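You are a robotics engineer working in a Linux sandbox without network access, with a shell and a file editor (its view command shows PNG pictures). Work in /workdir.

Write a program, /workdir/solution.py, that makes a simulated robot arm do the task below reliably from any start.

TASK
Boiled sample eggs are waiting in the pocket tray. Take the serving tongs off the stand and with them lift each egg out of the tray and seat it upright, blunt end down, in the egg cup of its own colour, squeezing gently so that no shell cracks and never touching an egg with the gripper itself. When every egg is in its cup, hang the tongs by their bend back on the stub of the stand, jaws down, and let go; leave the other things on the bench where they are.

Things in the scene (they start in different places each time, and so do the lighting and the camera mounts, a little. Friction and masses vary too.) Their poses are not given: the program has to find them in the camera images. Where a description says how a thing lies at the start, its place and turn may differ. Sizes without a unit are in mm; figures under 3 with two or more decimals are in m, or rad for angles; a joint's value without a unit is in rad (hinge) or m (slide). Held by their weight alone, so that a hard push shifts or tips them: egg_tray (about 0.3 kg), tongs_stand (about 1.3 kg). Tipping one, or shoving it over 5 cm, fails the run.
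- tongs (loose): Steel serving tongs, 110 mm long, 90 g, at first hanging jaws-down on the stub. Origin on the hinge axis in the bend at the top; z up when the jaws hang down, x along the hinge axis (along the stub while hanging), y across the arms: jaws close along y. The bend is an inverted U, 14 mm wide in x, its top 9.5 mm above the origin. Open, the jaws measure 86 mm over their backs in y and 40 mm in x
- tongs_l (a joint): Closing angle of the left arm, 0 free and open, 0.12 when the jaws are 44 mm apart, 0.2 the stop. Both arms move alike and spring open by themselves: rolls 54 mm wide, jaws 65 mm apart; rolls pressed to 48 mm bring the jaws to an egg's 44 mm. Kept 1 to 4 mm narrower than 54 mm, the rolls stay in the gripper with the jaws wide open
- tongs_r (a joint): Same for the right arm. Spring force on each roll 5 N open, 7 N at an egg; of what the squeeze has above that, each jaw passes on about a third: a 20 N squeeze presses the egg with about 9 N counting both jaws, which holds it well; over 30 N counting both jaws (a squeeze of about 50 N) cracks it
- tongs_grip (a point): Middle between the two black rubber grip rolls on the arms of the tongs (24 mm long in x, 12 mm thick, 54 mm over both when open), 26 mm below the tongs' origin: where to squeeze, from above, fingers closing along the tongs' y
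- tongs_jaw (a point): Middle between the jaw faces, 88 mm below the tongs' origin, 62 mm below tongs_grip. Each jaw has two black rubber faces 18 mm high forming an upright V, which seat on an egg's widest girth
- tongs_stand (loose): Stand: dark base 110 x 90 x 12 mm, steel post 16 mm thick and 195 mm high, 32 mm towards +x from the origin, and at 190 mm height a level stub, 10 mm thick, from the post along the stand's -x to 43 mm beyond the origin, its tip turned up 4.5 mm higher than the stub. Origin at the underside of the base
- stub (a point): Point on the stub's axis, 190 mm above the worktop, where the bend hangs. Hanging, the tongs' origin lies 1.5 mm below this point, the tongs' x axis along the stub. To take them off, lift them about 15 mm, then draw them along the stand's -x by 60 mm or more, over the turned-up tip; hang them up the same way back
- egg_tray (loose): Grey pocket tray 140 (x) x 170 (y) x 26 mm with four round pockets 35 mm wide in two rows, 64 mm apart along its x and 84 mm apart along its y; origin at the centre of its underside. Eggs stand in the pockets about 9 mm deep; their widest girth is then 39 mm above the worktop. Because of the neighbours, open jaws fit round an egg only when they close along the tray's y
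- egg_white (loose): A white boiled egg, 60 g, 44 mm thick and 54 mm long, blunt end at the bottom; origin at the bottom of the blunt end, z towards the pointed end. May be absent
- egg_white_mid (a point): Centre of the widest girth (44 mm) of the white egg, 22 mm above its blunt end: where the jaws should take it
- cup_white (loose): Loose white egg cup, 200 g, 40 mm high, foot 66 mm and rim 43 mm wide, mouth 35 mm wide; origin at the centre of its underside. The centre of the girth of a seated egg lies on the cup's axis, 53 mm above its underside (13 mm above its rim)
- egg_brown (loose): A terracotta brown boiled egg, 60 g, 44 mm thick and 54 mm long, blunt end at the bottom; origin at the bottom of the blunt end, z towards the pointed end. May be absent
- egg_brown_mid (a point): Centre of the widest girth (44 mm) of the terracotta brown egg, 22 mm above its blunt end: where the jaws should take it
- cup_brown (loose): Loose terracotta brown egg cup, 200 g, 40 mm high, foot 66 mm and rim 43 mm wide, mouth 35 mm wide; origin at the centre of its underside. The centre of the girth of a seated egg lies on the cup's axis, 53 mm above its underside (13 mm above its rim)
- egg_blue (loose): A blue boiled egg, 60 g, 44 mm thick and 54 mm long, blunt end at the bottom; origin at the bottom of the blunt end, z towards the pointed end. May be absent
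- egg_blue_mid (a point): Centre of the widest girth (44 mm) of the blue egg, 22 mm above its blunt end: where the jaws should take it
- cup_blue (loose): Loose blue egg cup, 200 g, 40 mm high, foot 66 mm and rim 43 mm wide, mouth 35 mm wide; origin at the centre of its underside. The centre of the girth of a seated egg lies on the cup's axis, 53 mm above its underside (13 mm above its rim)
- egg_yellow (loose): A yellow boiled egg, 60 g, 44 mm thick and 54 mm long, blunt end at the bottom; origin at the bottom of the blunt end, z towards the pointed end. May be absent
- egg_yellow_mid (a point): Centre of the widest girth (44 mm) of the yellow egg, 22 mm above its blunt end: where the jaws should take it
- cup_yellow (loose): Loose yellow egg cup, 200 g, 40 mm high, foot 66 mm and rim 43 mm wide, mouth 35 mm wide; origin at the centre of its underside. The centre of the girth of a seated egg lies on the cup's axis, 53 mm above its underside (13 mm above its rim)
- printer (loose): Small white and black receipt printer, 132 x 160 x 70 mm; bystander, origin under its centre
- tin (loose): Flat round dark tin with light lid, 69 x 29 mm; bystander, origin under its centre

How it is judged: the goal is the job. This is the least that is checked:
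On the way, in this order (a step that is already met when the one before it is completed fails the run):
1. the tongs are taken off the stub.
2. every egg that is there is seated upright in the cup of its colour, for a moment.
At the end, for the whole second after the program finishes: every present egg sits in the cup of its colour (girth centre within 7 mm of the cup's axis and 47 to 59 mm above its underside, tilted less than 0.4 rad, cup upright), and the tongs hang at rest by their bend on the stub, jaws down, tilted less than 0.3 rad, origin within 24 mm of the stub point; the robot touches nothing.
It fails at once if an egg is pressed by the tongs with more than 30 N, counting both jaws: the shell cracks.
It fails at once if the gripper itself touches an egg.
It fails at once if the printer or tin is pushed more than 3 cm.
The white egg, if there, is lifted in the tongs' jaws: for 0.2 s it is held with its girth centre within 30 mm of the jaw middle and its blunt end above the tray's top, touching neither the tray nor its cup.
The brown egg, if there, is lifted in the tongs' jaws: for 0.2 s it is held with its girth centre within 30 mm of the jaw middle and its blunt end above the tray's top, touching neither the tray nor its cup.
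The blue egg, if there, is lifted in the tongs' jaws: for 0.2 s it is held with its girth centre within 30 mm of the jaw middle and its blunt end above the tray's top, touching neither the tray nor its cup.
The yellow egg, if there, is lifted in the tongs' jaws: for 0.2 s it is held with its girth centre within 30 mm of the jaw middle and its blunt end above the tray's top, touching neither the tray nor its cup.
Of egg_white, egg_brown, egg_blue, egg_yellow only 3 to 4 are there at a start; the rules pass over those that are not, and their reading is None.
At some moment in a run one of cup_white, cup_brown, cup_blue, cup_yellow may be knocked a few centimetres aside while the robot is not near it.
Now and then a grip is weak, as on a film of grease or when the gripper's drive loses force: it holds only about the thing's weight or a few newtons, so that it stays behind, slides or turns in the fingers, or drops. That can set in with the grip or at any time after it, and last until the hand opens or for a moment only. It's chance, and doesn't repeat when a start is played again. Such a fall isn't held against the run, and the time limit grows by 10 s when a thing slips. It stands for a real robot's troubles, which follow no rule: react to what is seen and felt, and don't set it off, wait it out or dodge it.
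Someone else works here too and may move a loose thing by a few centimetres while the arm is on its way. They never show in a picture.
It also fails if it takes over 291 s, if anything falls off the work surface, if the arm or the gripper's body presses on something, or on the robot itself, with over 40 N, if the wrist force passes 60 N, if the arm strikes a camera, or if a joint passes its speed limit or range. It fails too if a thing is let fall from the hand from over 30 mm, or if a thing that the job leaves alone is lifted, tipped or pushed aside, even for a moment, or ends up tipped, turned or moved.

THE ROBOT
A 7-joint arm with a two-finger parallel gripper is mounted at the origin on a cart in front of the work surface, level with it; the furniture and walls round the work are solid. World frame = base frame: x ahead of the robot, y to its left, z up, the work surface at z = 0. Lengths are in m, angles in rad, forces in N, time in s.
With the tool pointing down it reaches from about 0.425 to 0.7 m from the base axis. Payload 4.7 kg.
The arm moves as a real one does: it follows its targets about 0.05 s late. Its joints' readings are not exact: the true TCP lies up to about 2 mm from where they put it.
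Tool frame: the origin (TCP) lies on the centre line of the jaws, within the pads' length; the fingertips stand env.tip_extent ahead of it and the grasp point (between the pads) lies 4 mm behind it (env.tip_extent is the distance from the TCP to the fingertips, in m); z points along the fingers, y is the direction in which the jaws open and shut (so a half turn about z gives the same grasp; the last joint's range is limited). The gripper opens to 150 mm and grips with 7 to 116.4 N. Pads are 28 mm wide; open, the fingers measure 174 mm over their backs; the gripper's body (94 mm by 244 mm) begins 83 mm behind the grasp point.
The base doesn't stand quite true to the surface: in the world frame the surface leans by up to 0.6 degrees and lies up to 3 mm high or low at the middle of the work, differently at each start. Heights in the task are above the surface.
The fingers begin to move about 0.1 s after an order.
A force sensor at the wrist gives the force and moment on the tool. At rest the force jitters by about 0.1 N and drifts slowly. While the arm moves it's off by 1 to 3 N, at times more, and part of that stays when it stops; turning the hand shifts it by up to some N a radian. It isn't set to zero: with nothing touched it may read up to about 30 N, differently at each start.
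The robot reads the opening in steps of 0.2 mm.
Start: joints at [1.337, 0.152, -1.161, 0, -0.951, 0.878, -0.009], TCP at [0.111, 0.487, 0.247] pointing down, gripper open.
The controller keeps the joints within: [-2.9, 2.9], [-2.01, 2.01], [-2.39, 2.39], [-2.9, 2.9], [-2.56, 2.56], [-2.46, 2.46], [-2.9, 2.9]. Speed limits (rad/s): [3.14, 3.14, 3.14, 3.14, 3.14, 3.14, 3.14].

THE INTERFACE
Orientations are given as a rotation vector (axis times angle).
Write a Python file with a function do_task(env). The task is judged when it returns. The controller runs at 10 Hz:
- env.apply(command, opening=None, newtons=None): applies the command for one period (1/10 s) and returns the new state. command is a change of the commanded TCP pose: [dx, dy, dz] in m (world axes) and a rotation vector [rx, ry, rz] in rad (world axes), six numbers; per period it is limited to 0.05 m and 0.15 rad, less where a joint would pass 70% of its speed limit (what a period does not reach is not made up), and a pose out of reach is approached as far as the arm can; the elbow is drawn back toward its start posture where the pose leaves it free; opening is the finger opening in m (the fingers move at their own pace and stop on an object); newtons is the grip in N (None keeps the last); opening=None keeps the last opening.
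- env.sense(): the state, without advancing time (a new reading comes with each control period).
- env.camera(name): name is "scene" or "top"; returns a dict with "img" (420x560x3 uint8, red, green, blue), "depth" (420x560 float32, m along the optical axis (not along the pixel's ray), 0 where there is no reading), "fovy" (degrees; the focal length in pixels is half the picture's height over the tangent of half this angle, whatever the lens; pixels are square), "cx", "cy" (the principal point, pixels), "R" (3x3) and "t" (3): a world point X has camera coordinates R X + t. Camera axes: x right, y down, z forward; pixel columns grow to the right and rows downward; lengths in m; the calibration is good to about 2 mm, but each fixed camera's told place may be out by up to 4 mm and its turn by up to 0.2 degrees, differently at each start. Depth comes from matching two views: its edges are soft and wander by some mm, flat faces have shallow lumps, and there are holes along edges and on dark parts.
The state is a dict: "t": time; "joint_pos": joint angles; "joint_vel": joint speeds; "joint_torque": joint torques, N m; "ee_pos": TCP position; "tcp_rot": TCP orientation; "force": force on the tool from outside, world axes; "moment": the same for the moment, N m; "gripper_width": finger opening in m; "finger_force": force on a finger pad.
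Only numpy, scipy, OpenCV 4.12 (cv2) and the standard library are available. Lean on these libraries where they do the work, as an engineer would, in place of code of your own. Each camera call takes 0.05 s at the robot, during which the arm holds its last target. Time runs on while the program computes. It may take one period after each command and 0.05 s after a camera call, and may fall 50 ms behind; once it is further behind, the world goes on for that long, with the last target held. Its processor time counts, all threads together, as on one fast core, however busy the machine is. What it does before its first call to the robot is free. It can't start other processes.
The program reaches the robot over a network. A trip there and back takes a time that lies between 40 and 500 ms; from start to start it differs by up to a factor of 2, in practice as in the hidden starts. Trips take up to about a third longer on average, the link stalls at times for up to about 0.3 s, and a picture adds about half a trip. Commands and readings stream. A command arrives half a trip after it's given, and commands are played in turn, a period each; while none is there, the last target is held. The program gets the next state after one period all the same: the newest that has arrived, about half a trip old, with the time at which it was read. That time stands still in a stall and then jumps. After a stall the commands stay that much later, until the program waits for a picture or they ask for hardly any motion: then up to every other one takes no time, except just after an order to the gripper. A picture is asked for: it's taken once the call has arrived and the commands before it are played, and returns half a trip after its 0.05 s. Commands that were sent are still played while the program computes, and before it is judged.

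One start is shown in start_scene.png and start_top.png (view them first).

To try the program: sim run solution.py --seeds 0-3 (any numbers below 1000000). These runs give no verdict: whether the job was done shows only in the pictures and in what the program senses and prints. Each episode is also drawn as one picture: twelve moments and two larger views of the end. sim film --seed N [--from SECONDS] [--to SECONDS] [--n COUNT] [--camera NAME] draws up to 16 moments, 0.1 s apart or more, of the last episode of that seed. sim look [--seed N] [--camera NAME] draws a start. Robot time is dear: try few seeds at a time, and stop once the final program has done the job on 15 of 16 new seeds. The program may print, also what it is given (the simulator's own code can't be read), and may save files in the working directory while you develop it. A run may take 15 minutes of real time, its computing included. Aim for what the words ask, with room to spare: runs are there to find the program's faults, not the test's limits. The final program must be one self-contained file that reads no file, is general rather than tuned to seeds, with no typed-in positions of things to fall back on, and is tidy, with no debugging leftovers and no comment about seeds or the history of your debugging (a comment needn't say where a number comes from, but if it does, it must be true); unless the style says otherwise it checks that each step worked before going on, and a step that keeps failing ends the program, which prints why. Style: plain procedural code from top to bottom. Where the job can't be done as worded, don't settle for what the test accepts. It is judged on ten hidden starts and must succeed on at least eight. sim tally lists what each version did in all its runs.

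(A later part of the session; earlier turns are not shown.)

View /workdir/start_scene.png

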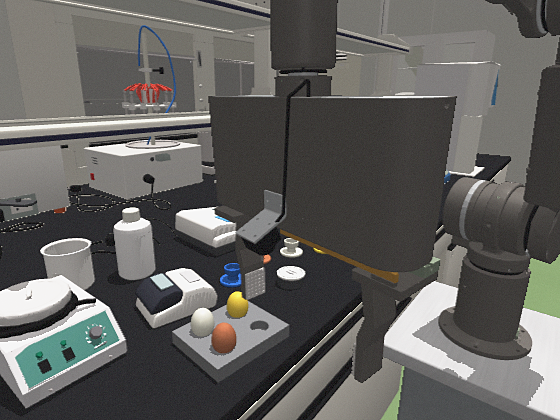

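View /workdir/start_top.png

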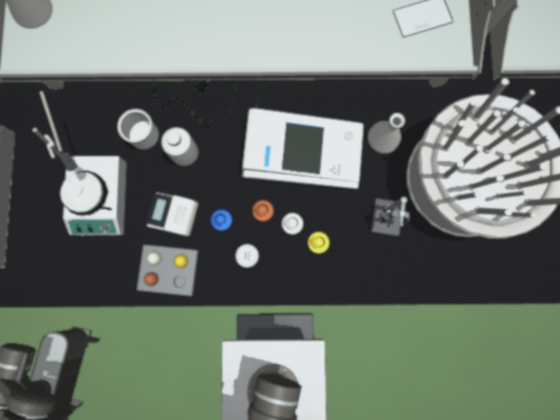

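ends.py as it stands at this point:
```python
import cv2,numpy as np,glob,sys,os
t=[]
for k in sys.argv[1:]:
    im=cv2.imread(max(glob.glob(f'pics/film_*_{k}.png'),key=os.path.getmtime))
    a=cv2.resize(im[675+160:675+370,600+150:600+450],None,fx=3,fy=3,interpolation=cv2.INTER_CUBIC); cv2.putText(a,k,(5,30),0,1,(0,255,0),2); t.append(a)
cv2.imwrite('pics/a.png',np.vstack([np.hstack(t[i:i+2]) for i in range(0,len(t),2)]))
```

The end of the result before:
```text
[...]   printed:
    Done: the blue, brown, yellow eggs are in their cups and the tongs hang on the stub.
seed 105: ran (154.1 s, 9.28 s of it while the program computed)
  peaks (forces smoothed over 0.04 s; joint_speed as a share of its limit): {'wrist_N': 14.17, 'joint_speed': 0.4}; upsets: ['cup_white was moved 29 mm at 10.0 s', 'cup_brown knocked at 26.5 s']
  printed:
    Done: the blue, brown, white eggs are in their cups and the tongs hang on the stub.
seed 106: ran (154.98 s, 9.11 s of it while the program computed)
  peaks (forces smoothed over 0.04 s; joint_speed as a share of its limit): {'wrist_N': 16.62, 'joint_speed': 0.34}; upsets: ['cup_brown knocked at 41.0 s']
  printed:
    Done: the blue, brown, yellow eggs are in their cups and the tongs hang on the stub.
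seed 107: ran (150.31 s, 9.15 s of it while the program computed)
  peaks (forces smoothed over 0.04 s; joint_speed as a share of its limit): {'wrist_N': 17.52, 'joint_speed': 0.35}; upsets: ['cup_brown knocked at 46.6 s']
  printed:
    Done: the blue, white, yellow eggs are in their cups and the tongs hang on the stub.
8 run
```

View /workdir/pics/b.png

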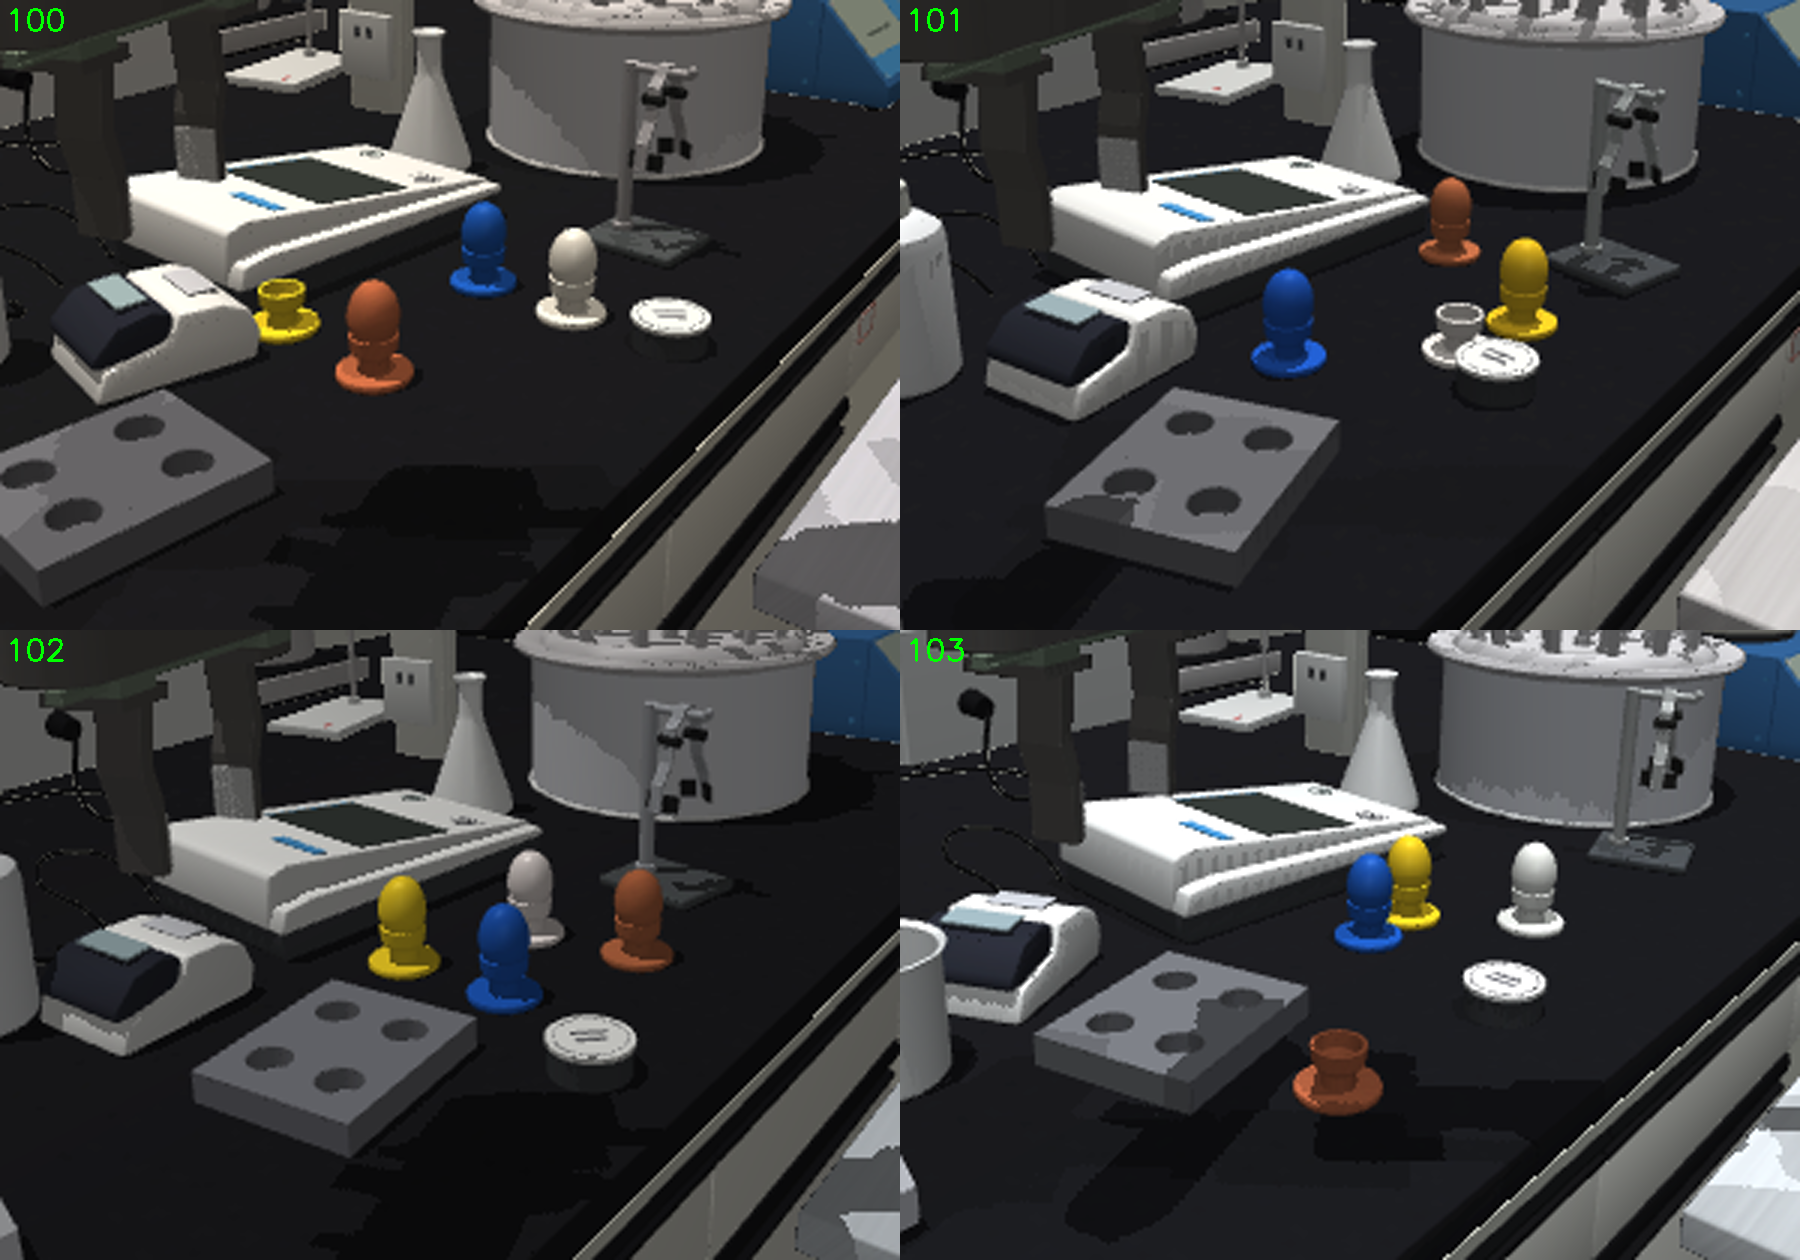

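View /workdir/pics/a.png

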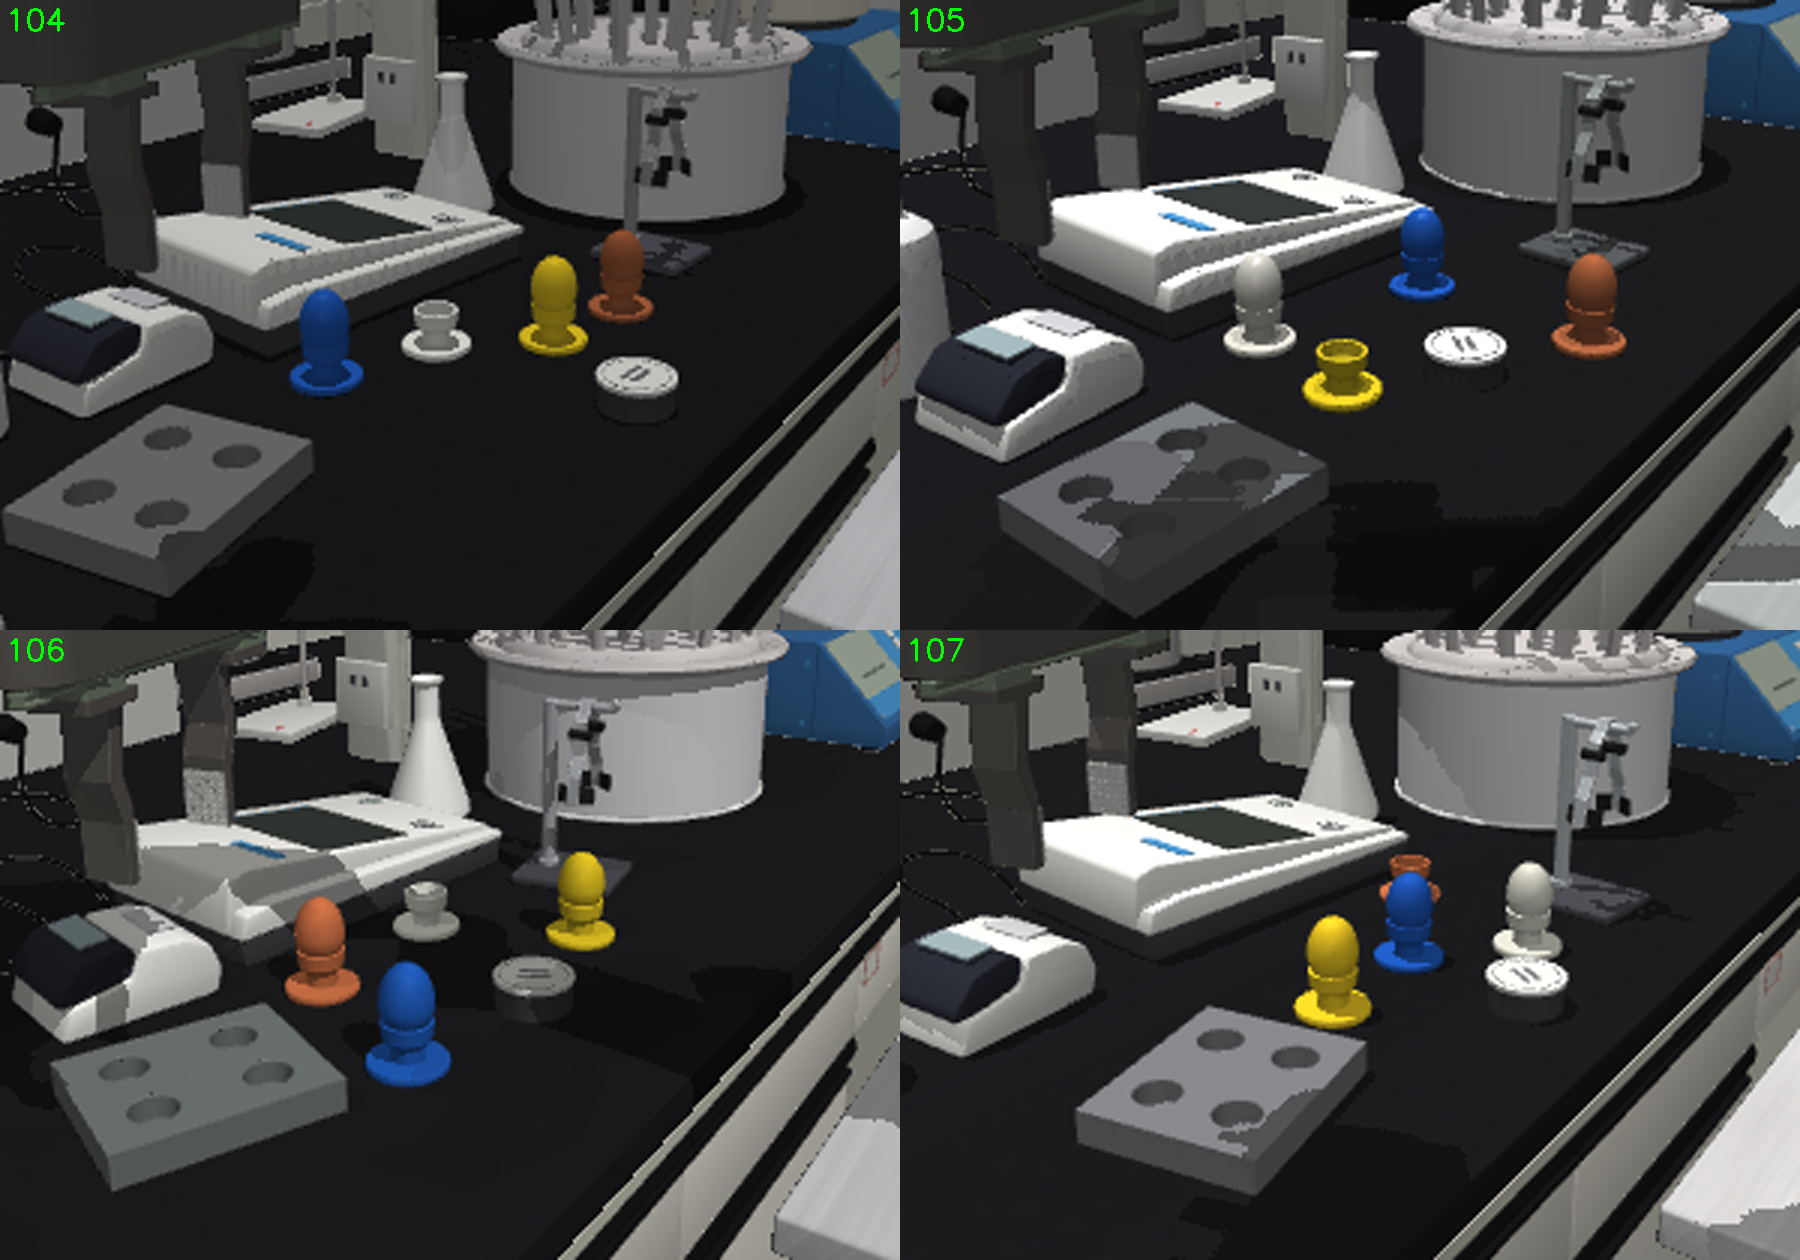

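```bash
cd /workdir; sim run solution.py --seeds 108-115 | grep -v drawn; python3 ends.py 108 109 110 111; cp pics/a.png pics/b.png; python3 ends.py 112 113 114 115
```

View /workdir/pics/b.png

View /workdir/pics/a.png

```text
seed 108: ran (162.99 s, 10.19 s of it while the program computed)
  peaks (forces smoothed over 0.04 s; joint_speed as a share of its limit): {'wrist_N': 15.51, 'joint_speed': 0.34}; upsets: ['cup_white was moved 27 mm at 10.3 s', 'cup_brown knocked at 49.0 s']
  printed:
    The thing at [0.39  0.266] may have been moved: looking again.
    Done: the brown, white, yellow eggs are in their cups and the tongs hang on the stub.
seed 109: ran (190.22 s, 11.21 s of it while the program computed)
  peaks (forces smoothed over 0.04 s; joint_speed as a share of its limit): {'wrist_N': 14.92, 'joint_speed': 0.36}
  printed:
    Done: the blue, brown, white, yellow eggs are in their cups and the tongs hang on the stub.
seed 110: ran (182.56 s, 11.16 s of it while the program computed)
  peaks (forces smoothed over 0.04 s; joint_speed as a share of its limit): {'wrist_N': 15.98, 'joint_speed': 0.37}; upsets: ['cup_blue knocked at 44.4 s']
  printed:
    Done: the blue, brown, white, yellow eggs are in their cups and the tongs hang on the stub.
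seed 111: ran (160.82 s, 9.46 s of it while the program computed)
  peaks (forces smoothed over 0.04 s; joint_speed as a share of its limit): {'wrist_N': 12.1, 'joint_speed': 0.37}; upsets: ['cup_white knocked at 20.0 s']
  printed:
    Done: the blue, white, yellow eggs are in their cups and the tongs hang on the stub.
seed 112: ran (187.72 s, 10.95 s of it while the program computed)
  peaks (forces smoothed over 0.04 s; joint_speed as a share of its limit): {'wrist_N': 13.72, 'joint_speed': 0.43}; upsets: ['cup_white knocked at 48.9 s']
  printed:
    Done: the blue, brown, white, yellow eggs are in their cups and the tongs hang on the stub.
seed 113: ran (184.37 s, 11.28 s of it while the program computed)
  peaks (forces smoothed over 0.04 s; joint_speed as a share of its limit): {'wrist_N': 14.18, 'joint_speed': 0.36}
  printed:
    Done: the blue, brown, white, yellow eggs are in their cups and the tongs hang on the stub.
seed 114: ran (186.44 s, 11.05 s of it while the program computed)
  peaks (forces smoothed over 0.04 s; joint_speed as a share of its limit): {'wrist_N': 14.39, 'joint_speed': 0.34}; upsets: ['cup_white knocked at 8.1 s']
  printed:
    Done: the blue, brown, white, yellow eggs are in their cups and the tongs hang on the stub.
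seed 115: ran (196.63 s, 12.11 s of it while the program computed)
  peaks (forces smoothed over 0.04 s; joint_speed as a share of its limit): {'wrist_N': 15.47, 'joint_speed': 0.35}; upsets: ['cup_white knocked at 31.0 s']
  printed:
    Done: the blue, brown, white, yellow eggs are in their cups and the tongs hang on the stub.
8 run
```

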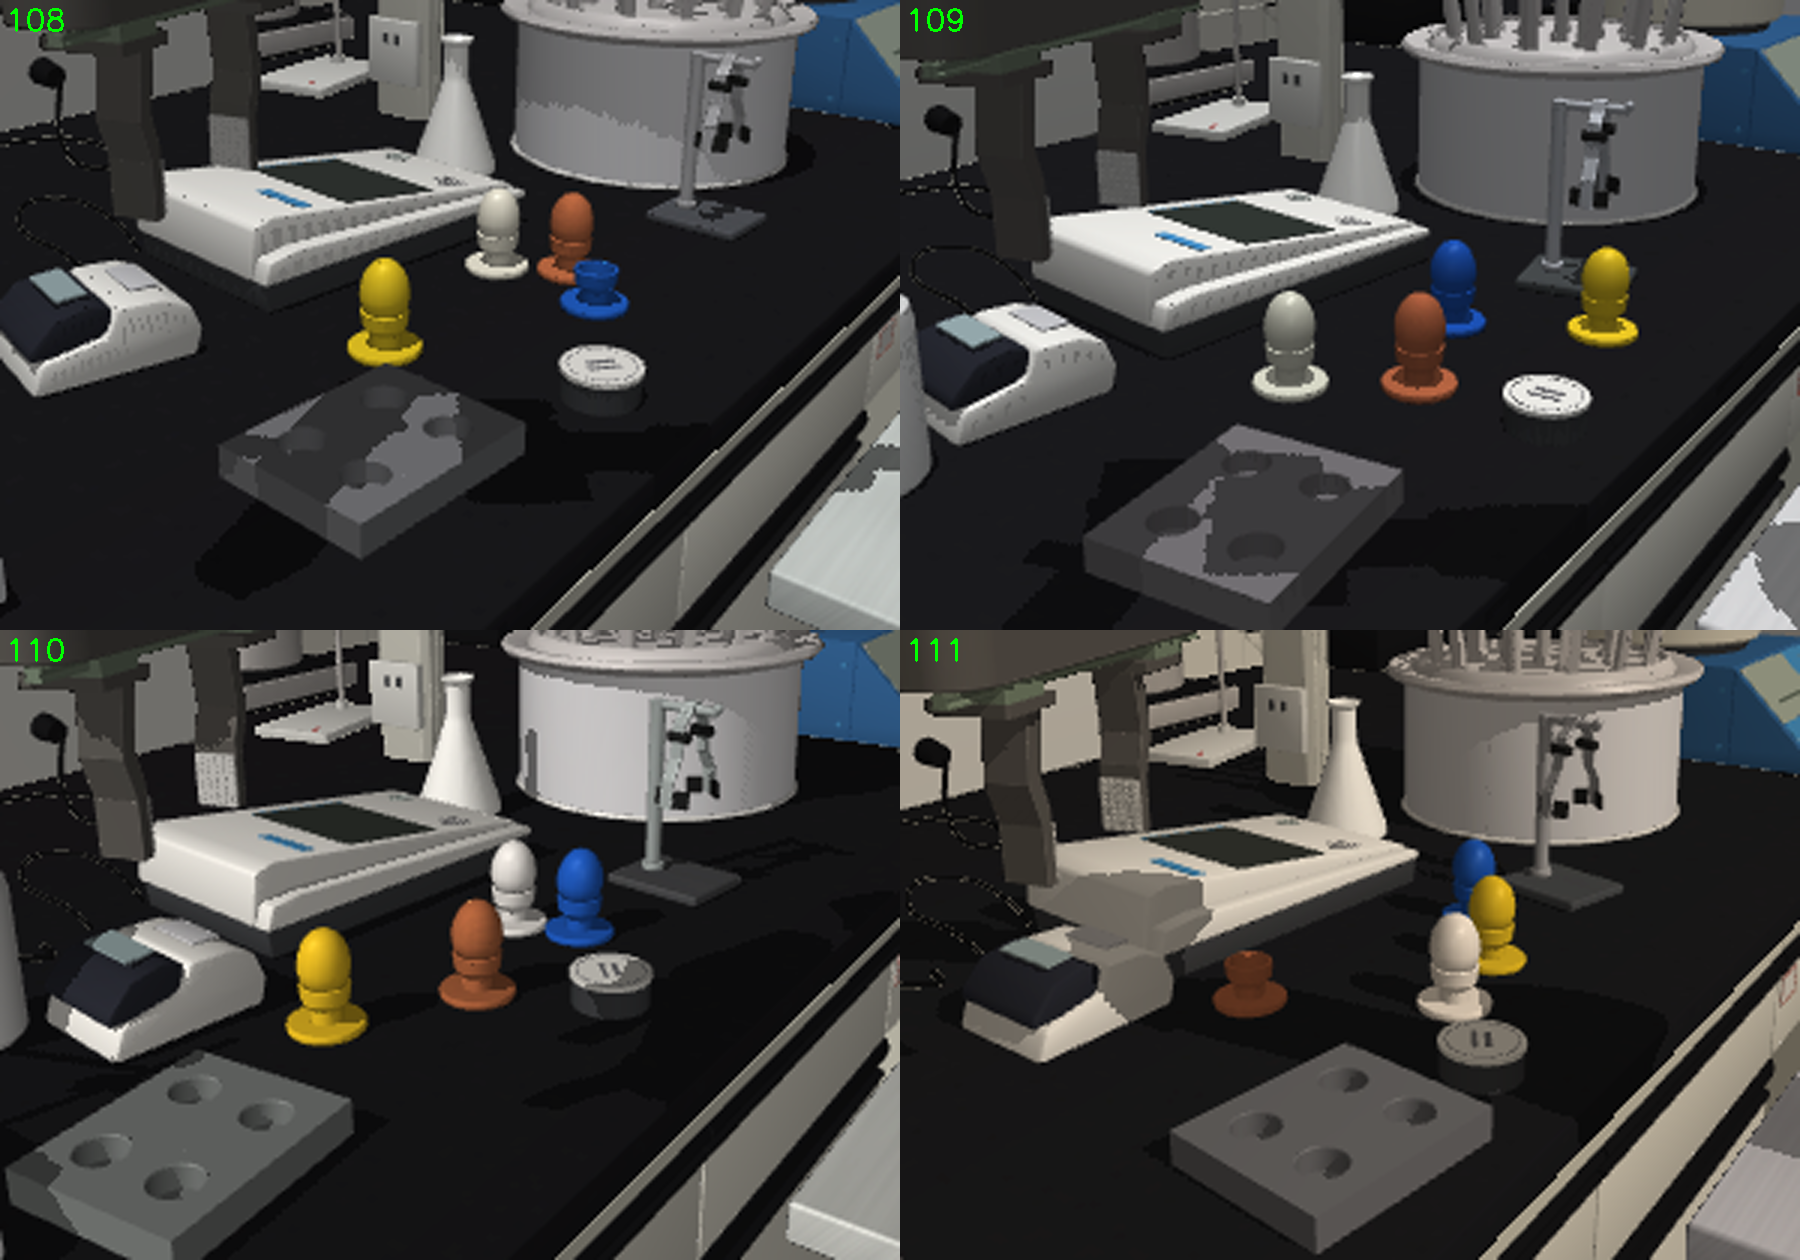

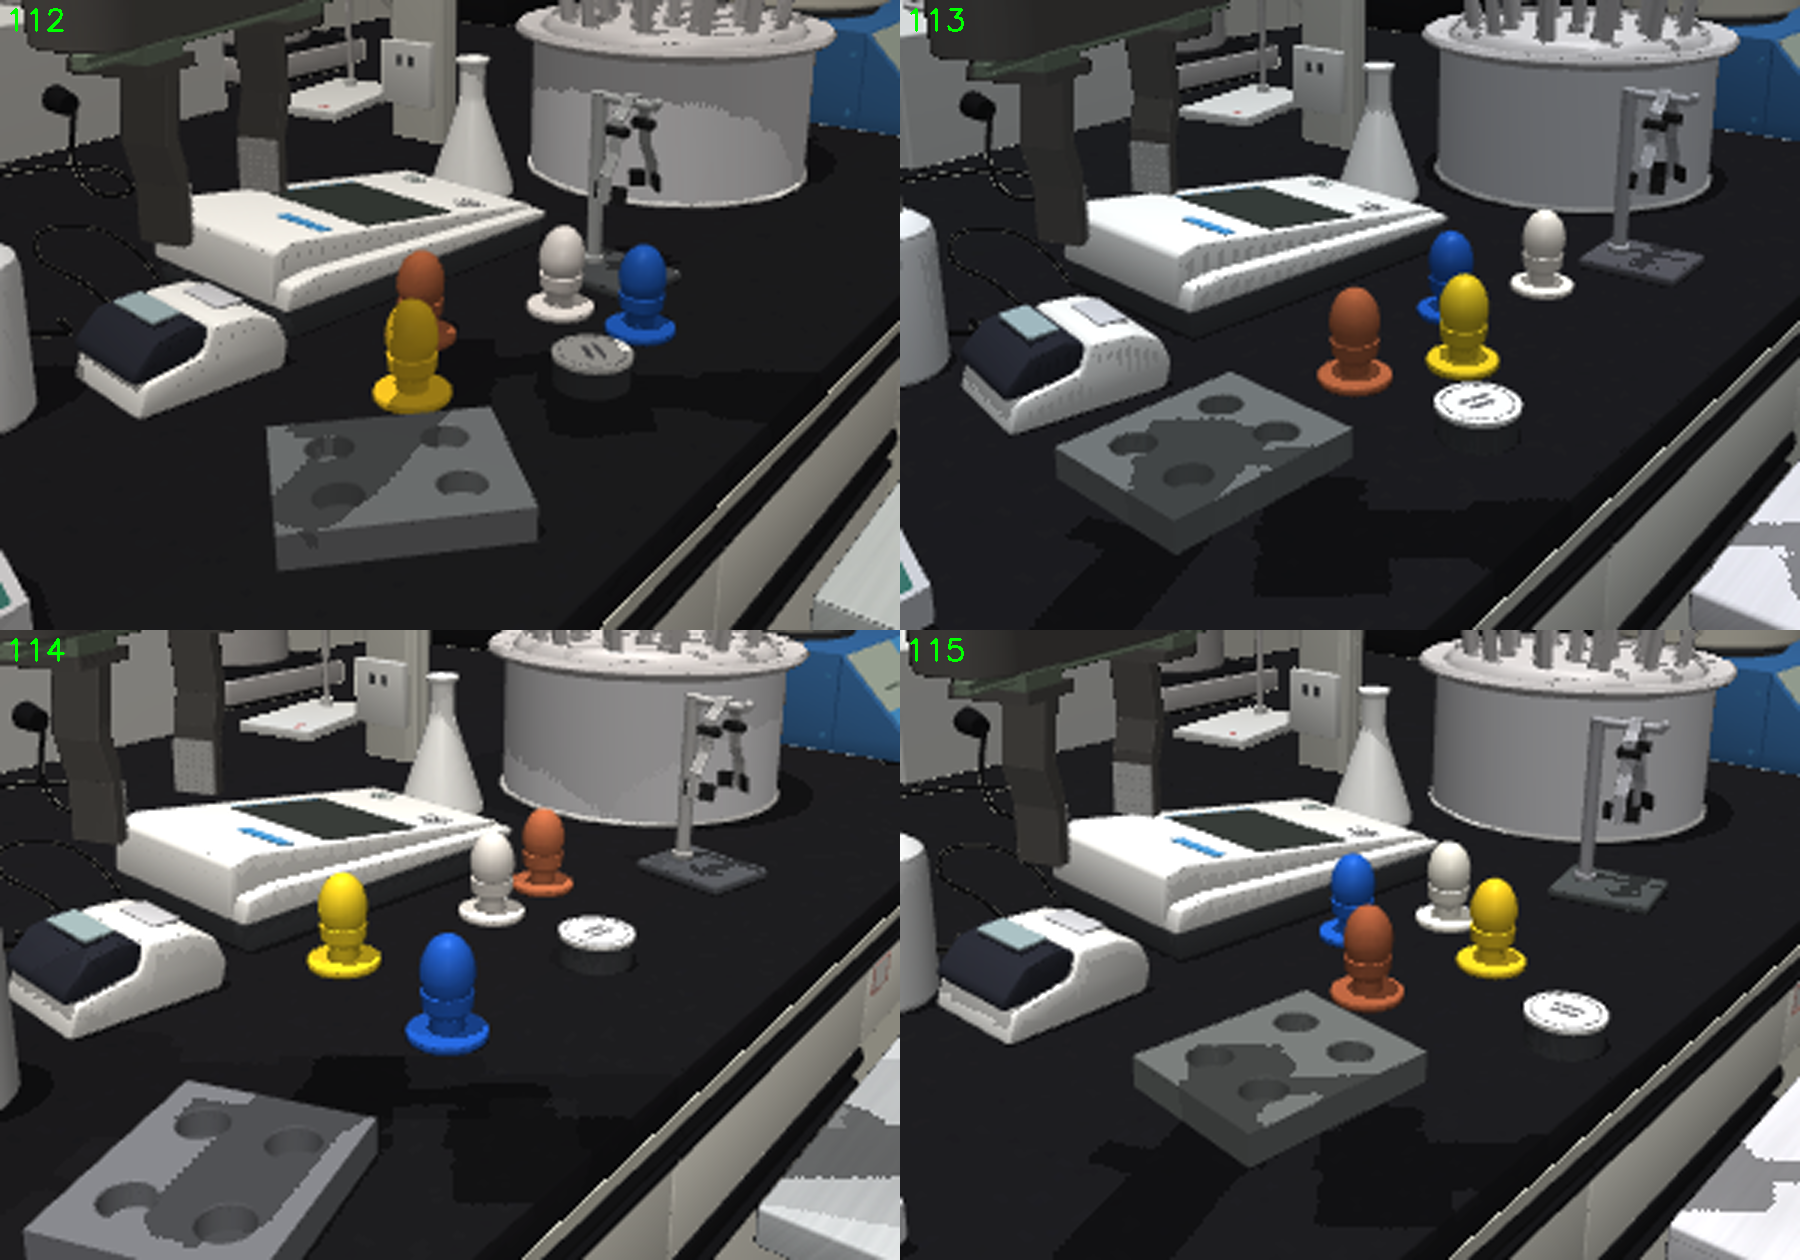

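```bash
cd /workdir; sim film --seed 115 --from 191 --to 196.6 --n 8 --camera scene; sim film --seed 11 --from 178 --to 183.2 --n 8 --camera scene; sim tally; md5sum solution.py; grep -n -i -E "seed|debug|open\(" solution.py; ls -t pics | head -3
```

```text
picture: /workdir/pics/part_0_115.png
picture: /workdir/pics/part_1_11.png
versions 1-4: 11 runs
version 5, probe.py: 2 runs, on seeds 1,4; peak wrist force 16 N, highest fall 0 mm, largest shift of a thing to be left alone 0 mm
version 6, dev.py: 1 runs, on seeds 0; peak wrist force 18 N, highest fall 1 mm, largest shift of a thing to be left alone 4 mm
version 7, dev.py: 4 runs, on seeds 1-4; peak wrist force 18 N, highest fall 1 mm, largest shift of a thing to be left alone 2 mm
version 8, dev.py: 6 runs, on seeds 5-10; peak wrist force 20 N, highest fall 3 mm, largest shift of a thing to be left alone 4 mm
version 9, dev.py: 4 runs, on seeds 3,7,11-12; peak wrist force 42 N, highest fall 2 mm, largest shift of a thing to be left alone 9 mm
version 10, dev.py: 4 runs, on seeds 8,11-13; peak wrist force 19 N, highest fall 1 mm, largest shift of a thing to be left alone 15 mm
version 11, devC.py: 1 runs, on seeds 16; peak wrist force 6 N, highest fall 0 mm, largest shift of a thing to be left alone 0 mm
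version 12, devA.py: 1 runs, on seeds 14; peak wrist force 18 N, highest fall 4 mm, largest shift of a thing to be left alone 2 mm
version 13, devB.py: 1 runs, on seeds 15; peak wrist force 15 N, highest fall 1 mm, largest shift of a thing to be left alone 5 mm
version 14, dev.py: 3 runs, on seeds 17-19; peak wrist force 21 N, highest fall 2 mm, largest shift of a thing to be left alone 2 mm
version 15, devC.py: 1 runs, on seeds 16; peak wrist force 14 N, highest fall 1 mm, largest shift of a thing to be left alone 0 mm
version 16, solution.py as it stands: 16 runs, on seeds 100-115; peak wrist force 19 N, highest fall 1 mm, largest shift of a thing to be left alone 4 mm
6caa603b4f718fd23966aff3026cf768  solution.py
part_1_11.png
part_0_115.png
a.png
```

```bash
cd /workdir; python3 - <<'E'
import cv2,numpy as np
rows=[]
for f in ('pics/part_0_115.png','pics/part_1_11.png'):
    im=cv2.imread(f); w=im.shape[1]//4; h=w*3//4; print(im.shape)
    fr=[im[r*h:(r+1)*h,c*w:(c+1)*w] for r in range(2) for c in range(4)]
    rows.append(np.hstack([cv2.resize(x[int(.36*h):int(.6*h),int(.53*w):int(.72*w)],(240,300),interpolation=cv2.INTER_CUBIC) for x in fr]))
cv2.imwrite('pics/a.png',np.vstack(rows))
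E
```

View /workdir/pics/a.png

```text
(900, 1200, 3)
(900, 1200, 3)
```

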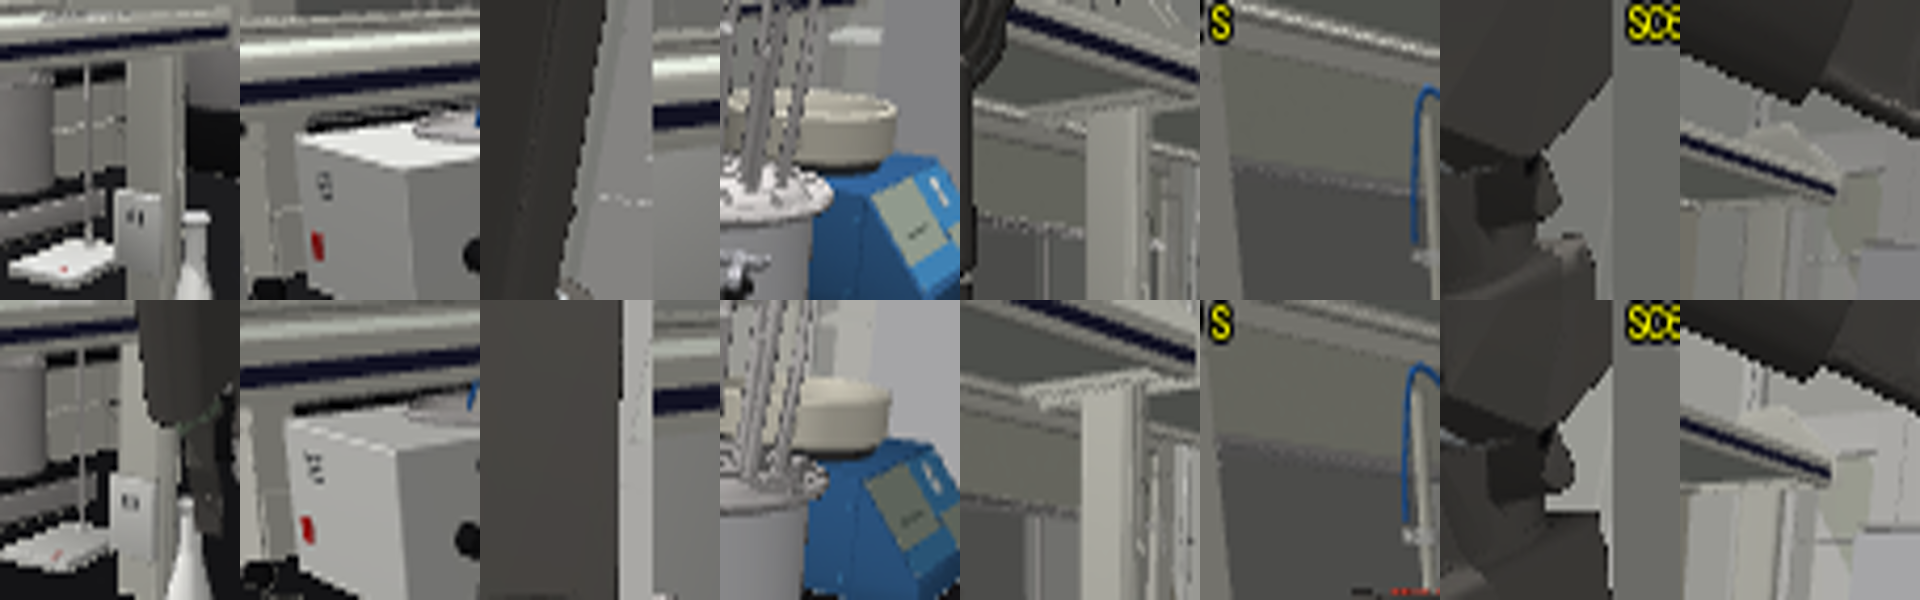

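```bash
cd /workdir && md5sum solution.py && ls -la pics/part_* && python3 -c "
import cv2,numpy as np
rows=[]
for f in ['pics/part_0_115.png','pics/part_1_11.png']:
    im=cv2.imread(f);print(im.shape)
    ts=[]
    for k in range(8):
        t=im[(k//3)*300:(k//3+1)*300,(k%3)*400:(k%3+1)*400]
        ts.append(cv2.resize(t[90:190,195:305],None,fx=3,fy=3,interpolation=cv2.INTER_CUBIC))
    rows+= [np.hstack(ts[:4]),np.hstack(ts[4:])]
cv2.imwrite('pics/a.png',np.vstack(rows))
"; sim tally | tail -30
```

View /workdir/pics/a.png

```text
6caa603b4f718fd23966aff3026cf768  solution.py
-rw-r--r-- 1 agent agent 407872 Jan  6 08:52 pics/part_0_115.png
-rw-r--r-- 1 agent agent 390344 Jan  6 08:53 pics/part_1_11.png
(900, 1200, 3)
(900, 1200, 3)
versions 1-4: 11 runs
version 5, probe.py: 2 runs, on seeds 1,4; peak wrist force 16 N, highest fall 0 mm, largest shift of a thing to be left alone 0 mm
version 6, dev.py: 1 runs, on seeds 0; peak wrist force 18 N, highest fall 1 mm, largest shift of a thing to be left alone 4 mm
version 7, dev.py: 4 runs, on seeds 1-4; peak wrist force 18 N, highest fall 1 mm, largest shift of a thing to be left alone 2 mm
version 8, dev.py: 6 runs, on seeds 5-10; peak wrist force 20 N, highest fall 3 mm, largest shift of a thing to be left alone 4 mm
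version 9, dev.py: 4 runs, on seeds 3,7,11-12; peak wrist force 42 N, highest fall 2 mm, largest shift of a thing to be left alone 9 mm
version 10, dev.py: 4 runs, on seeds 8,11-13; peak wrist force 19 N, highest fall 1 mm, largest shift of a thing to be left alone 15 mm
version 11, devC.py: 1 runs, on seeds 16; peak wrist force 6 N, highest fall 0 mm, largest shift of a thing to be left alone 0 mm
version 12, devA.py: 1 runs, on seeds 14; peak wrist force 18 N, highest fall 4 mm, largest shift of a thing to be left alone 2 mm
version 13, devB.py: 1 runs, on seeds 15; peak wrist force 15 N, highest fall 1 mm, largest shift of a thing to be left alone 5 mm
version 14, dev.py: 3 runs, on seeds 17-19; peak wrist force 21 N, highest fall 2 mm, largest shift of a thing to be left alone 2 mm
version 15, devC.py: 1 runs, on seeds 16; peak wrist force 14 N, highest fall 1 mm, largest shift of a thing to be left alone 0 mm
version 16, solution.py as it stands: 16 runs, on seeds 100-115; peak wrist force 19 N, highest fall 1 mm, largest shift of a thing to be left alone 4 mm
```

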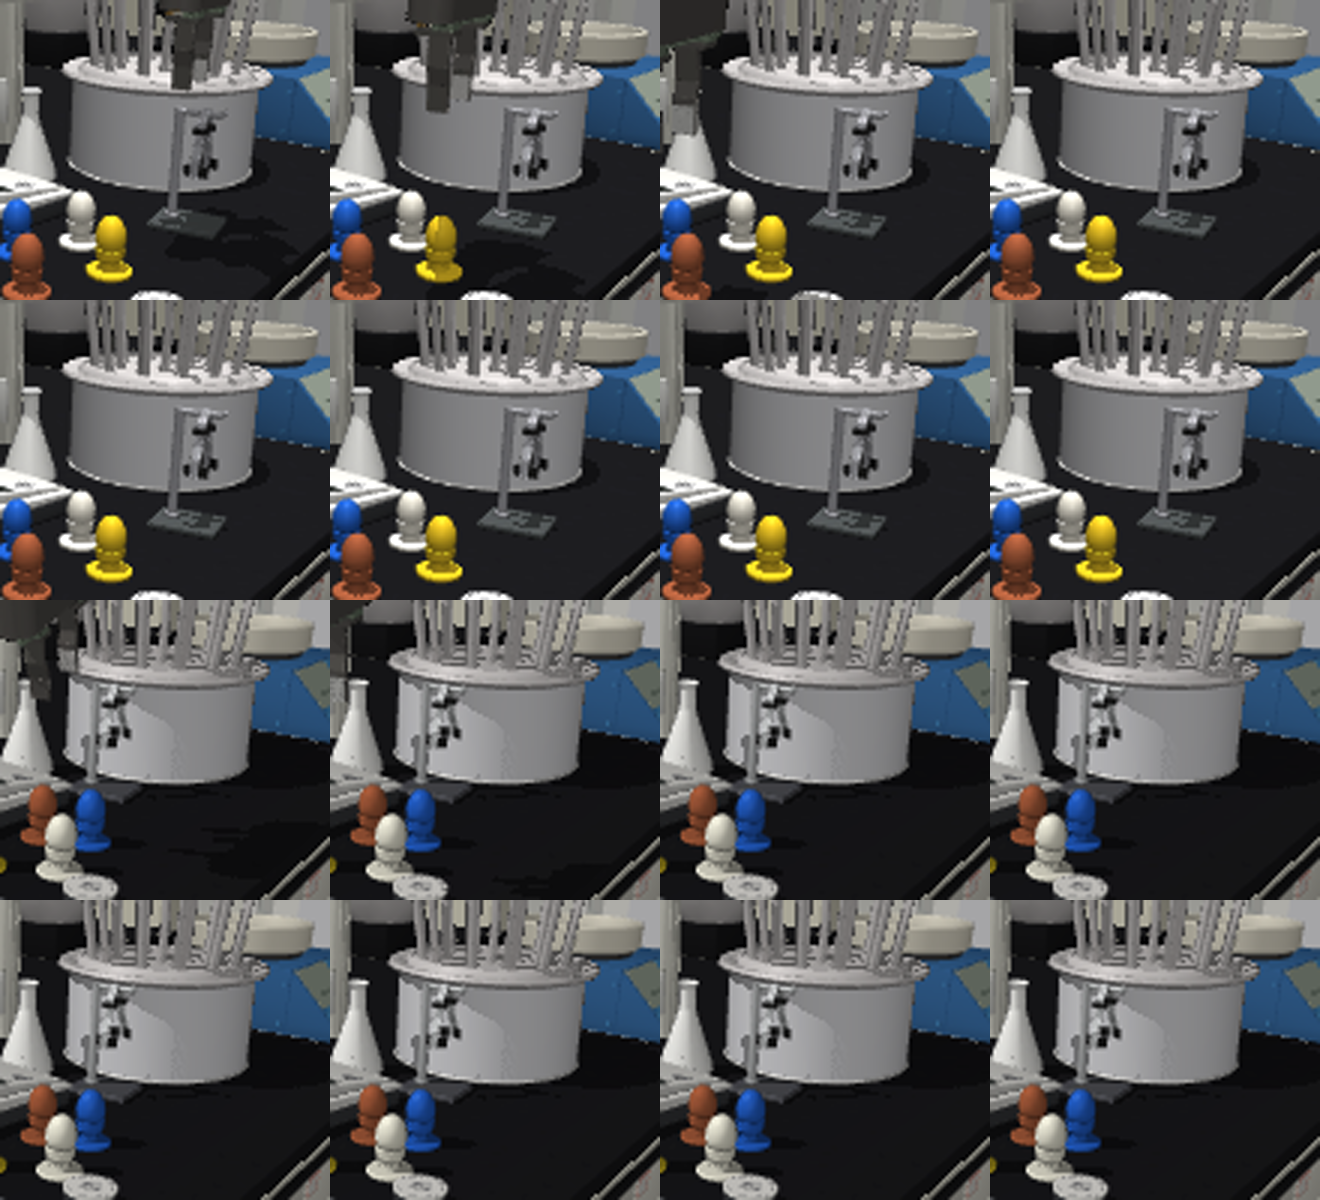

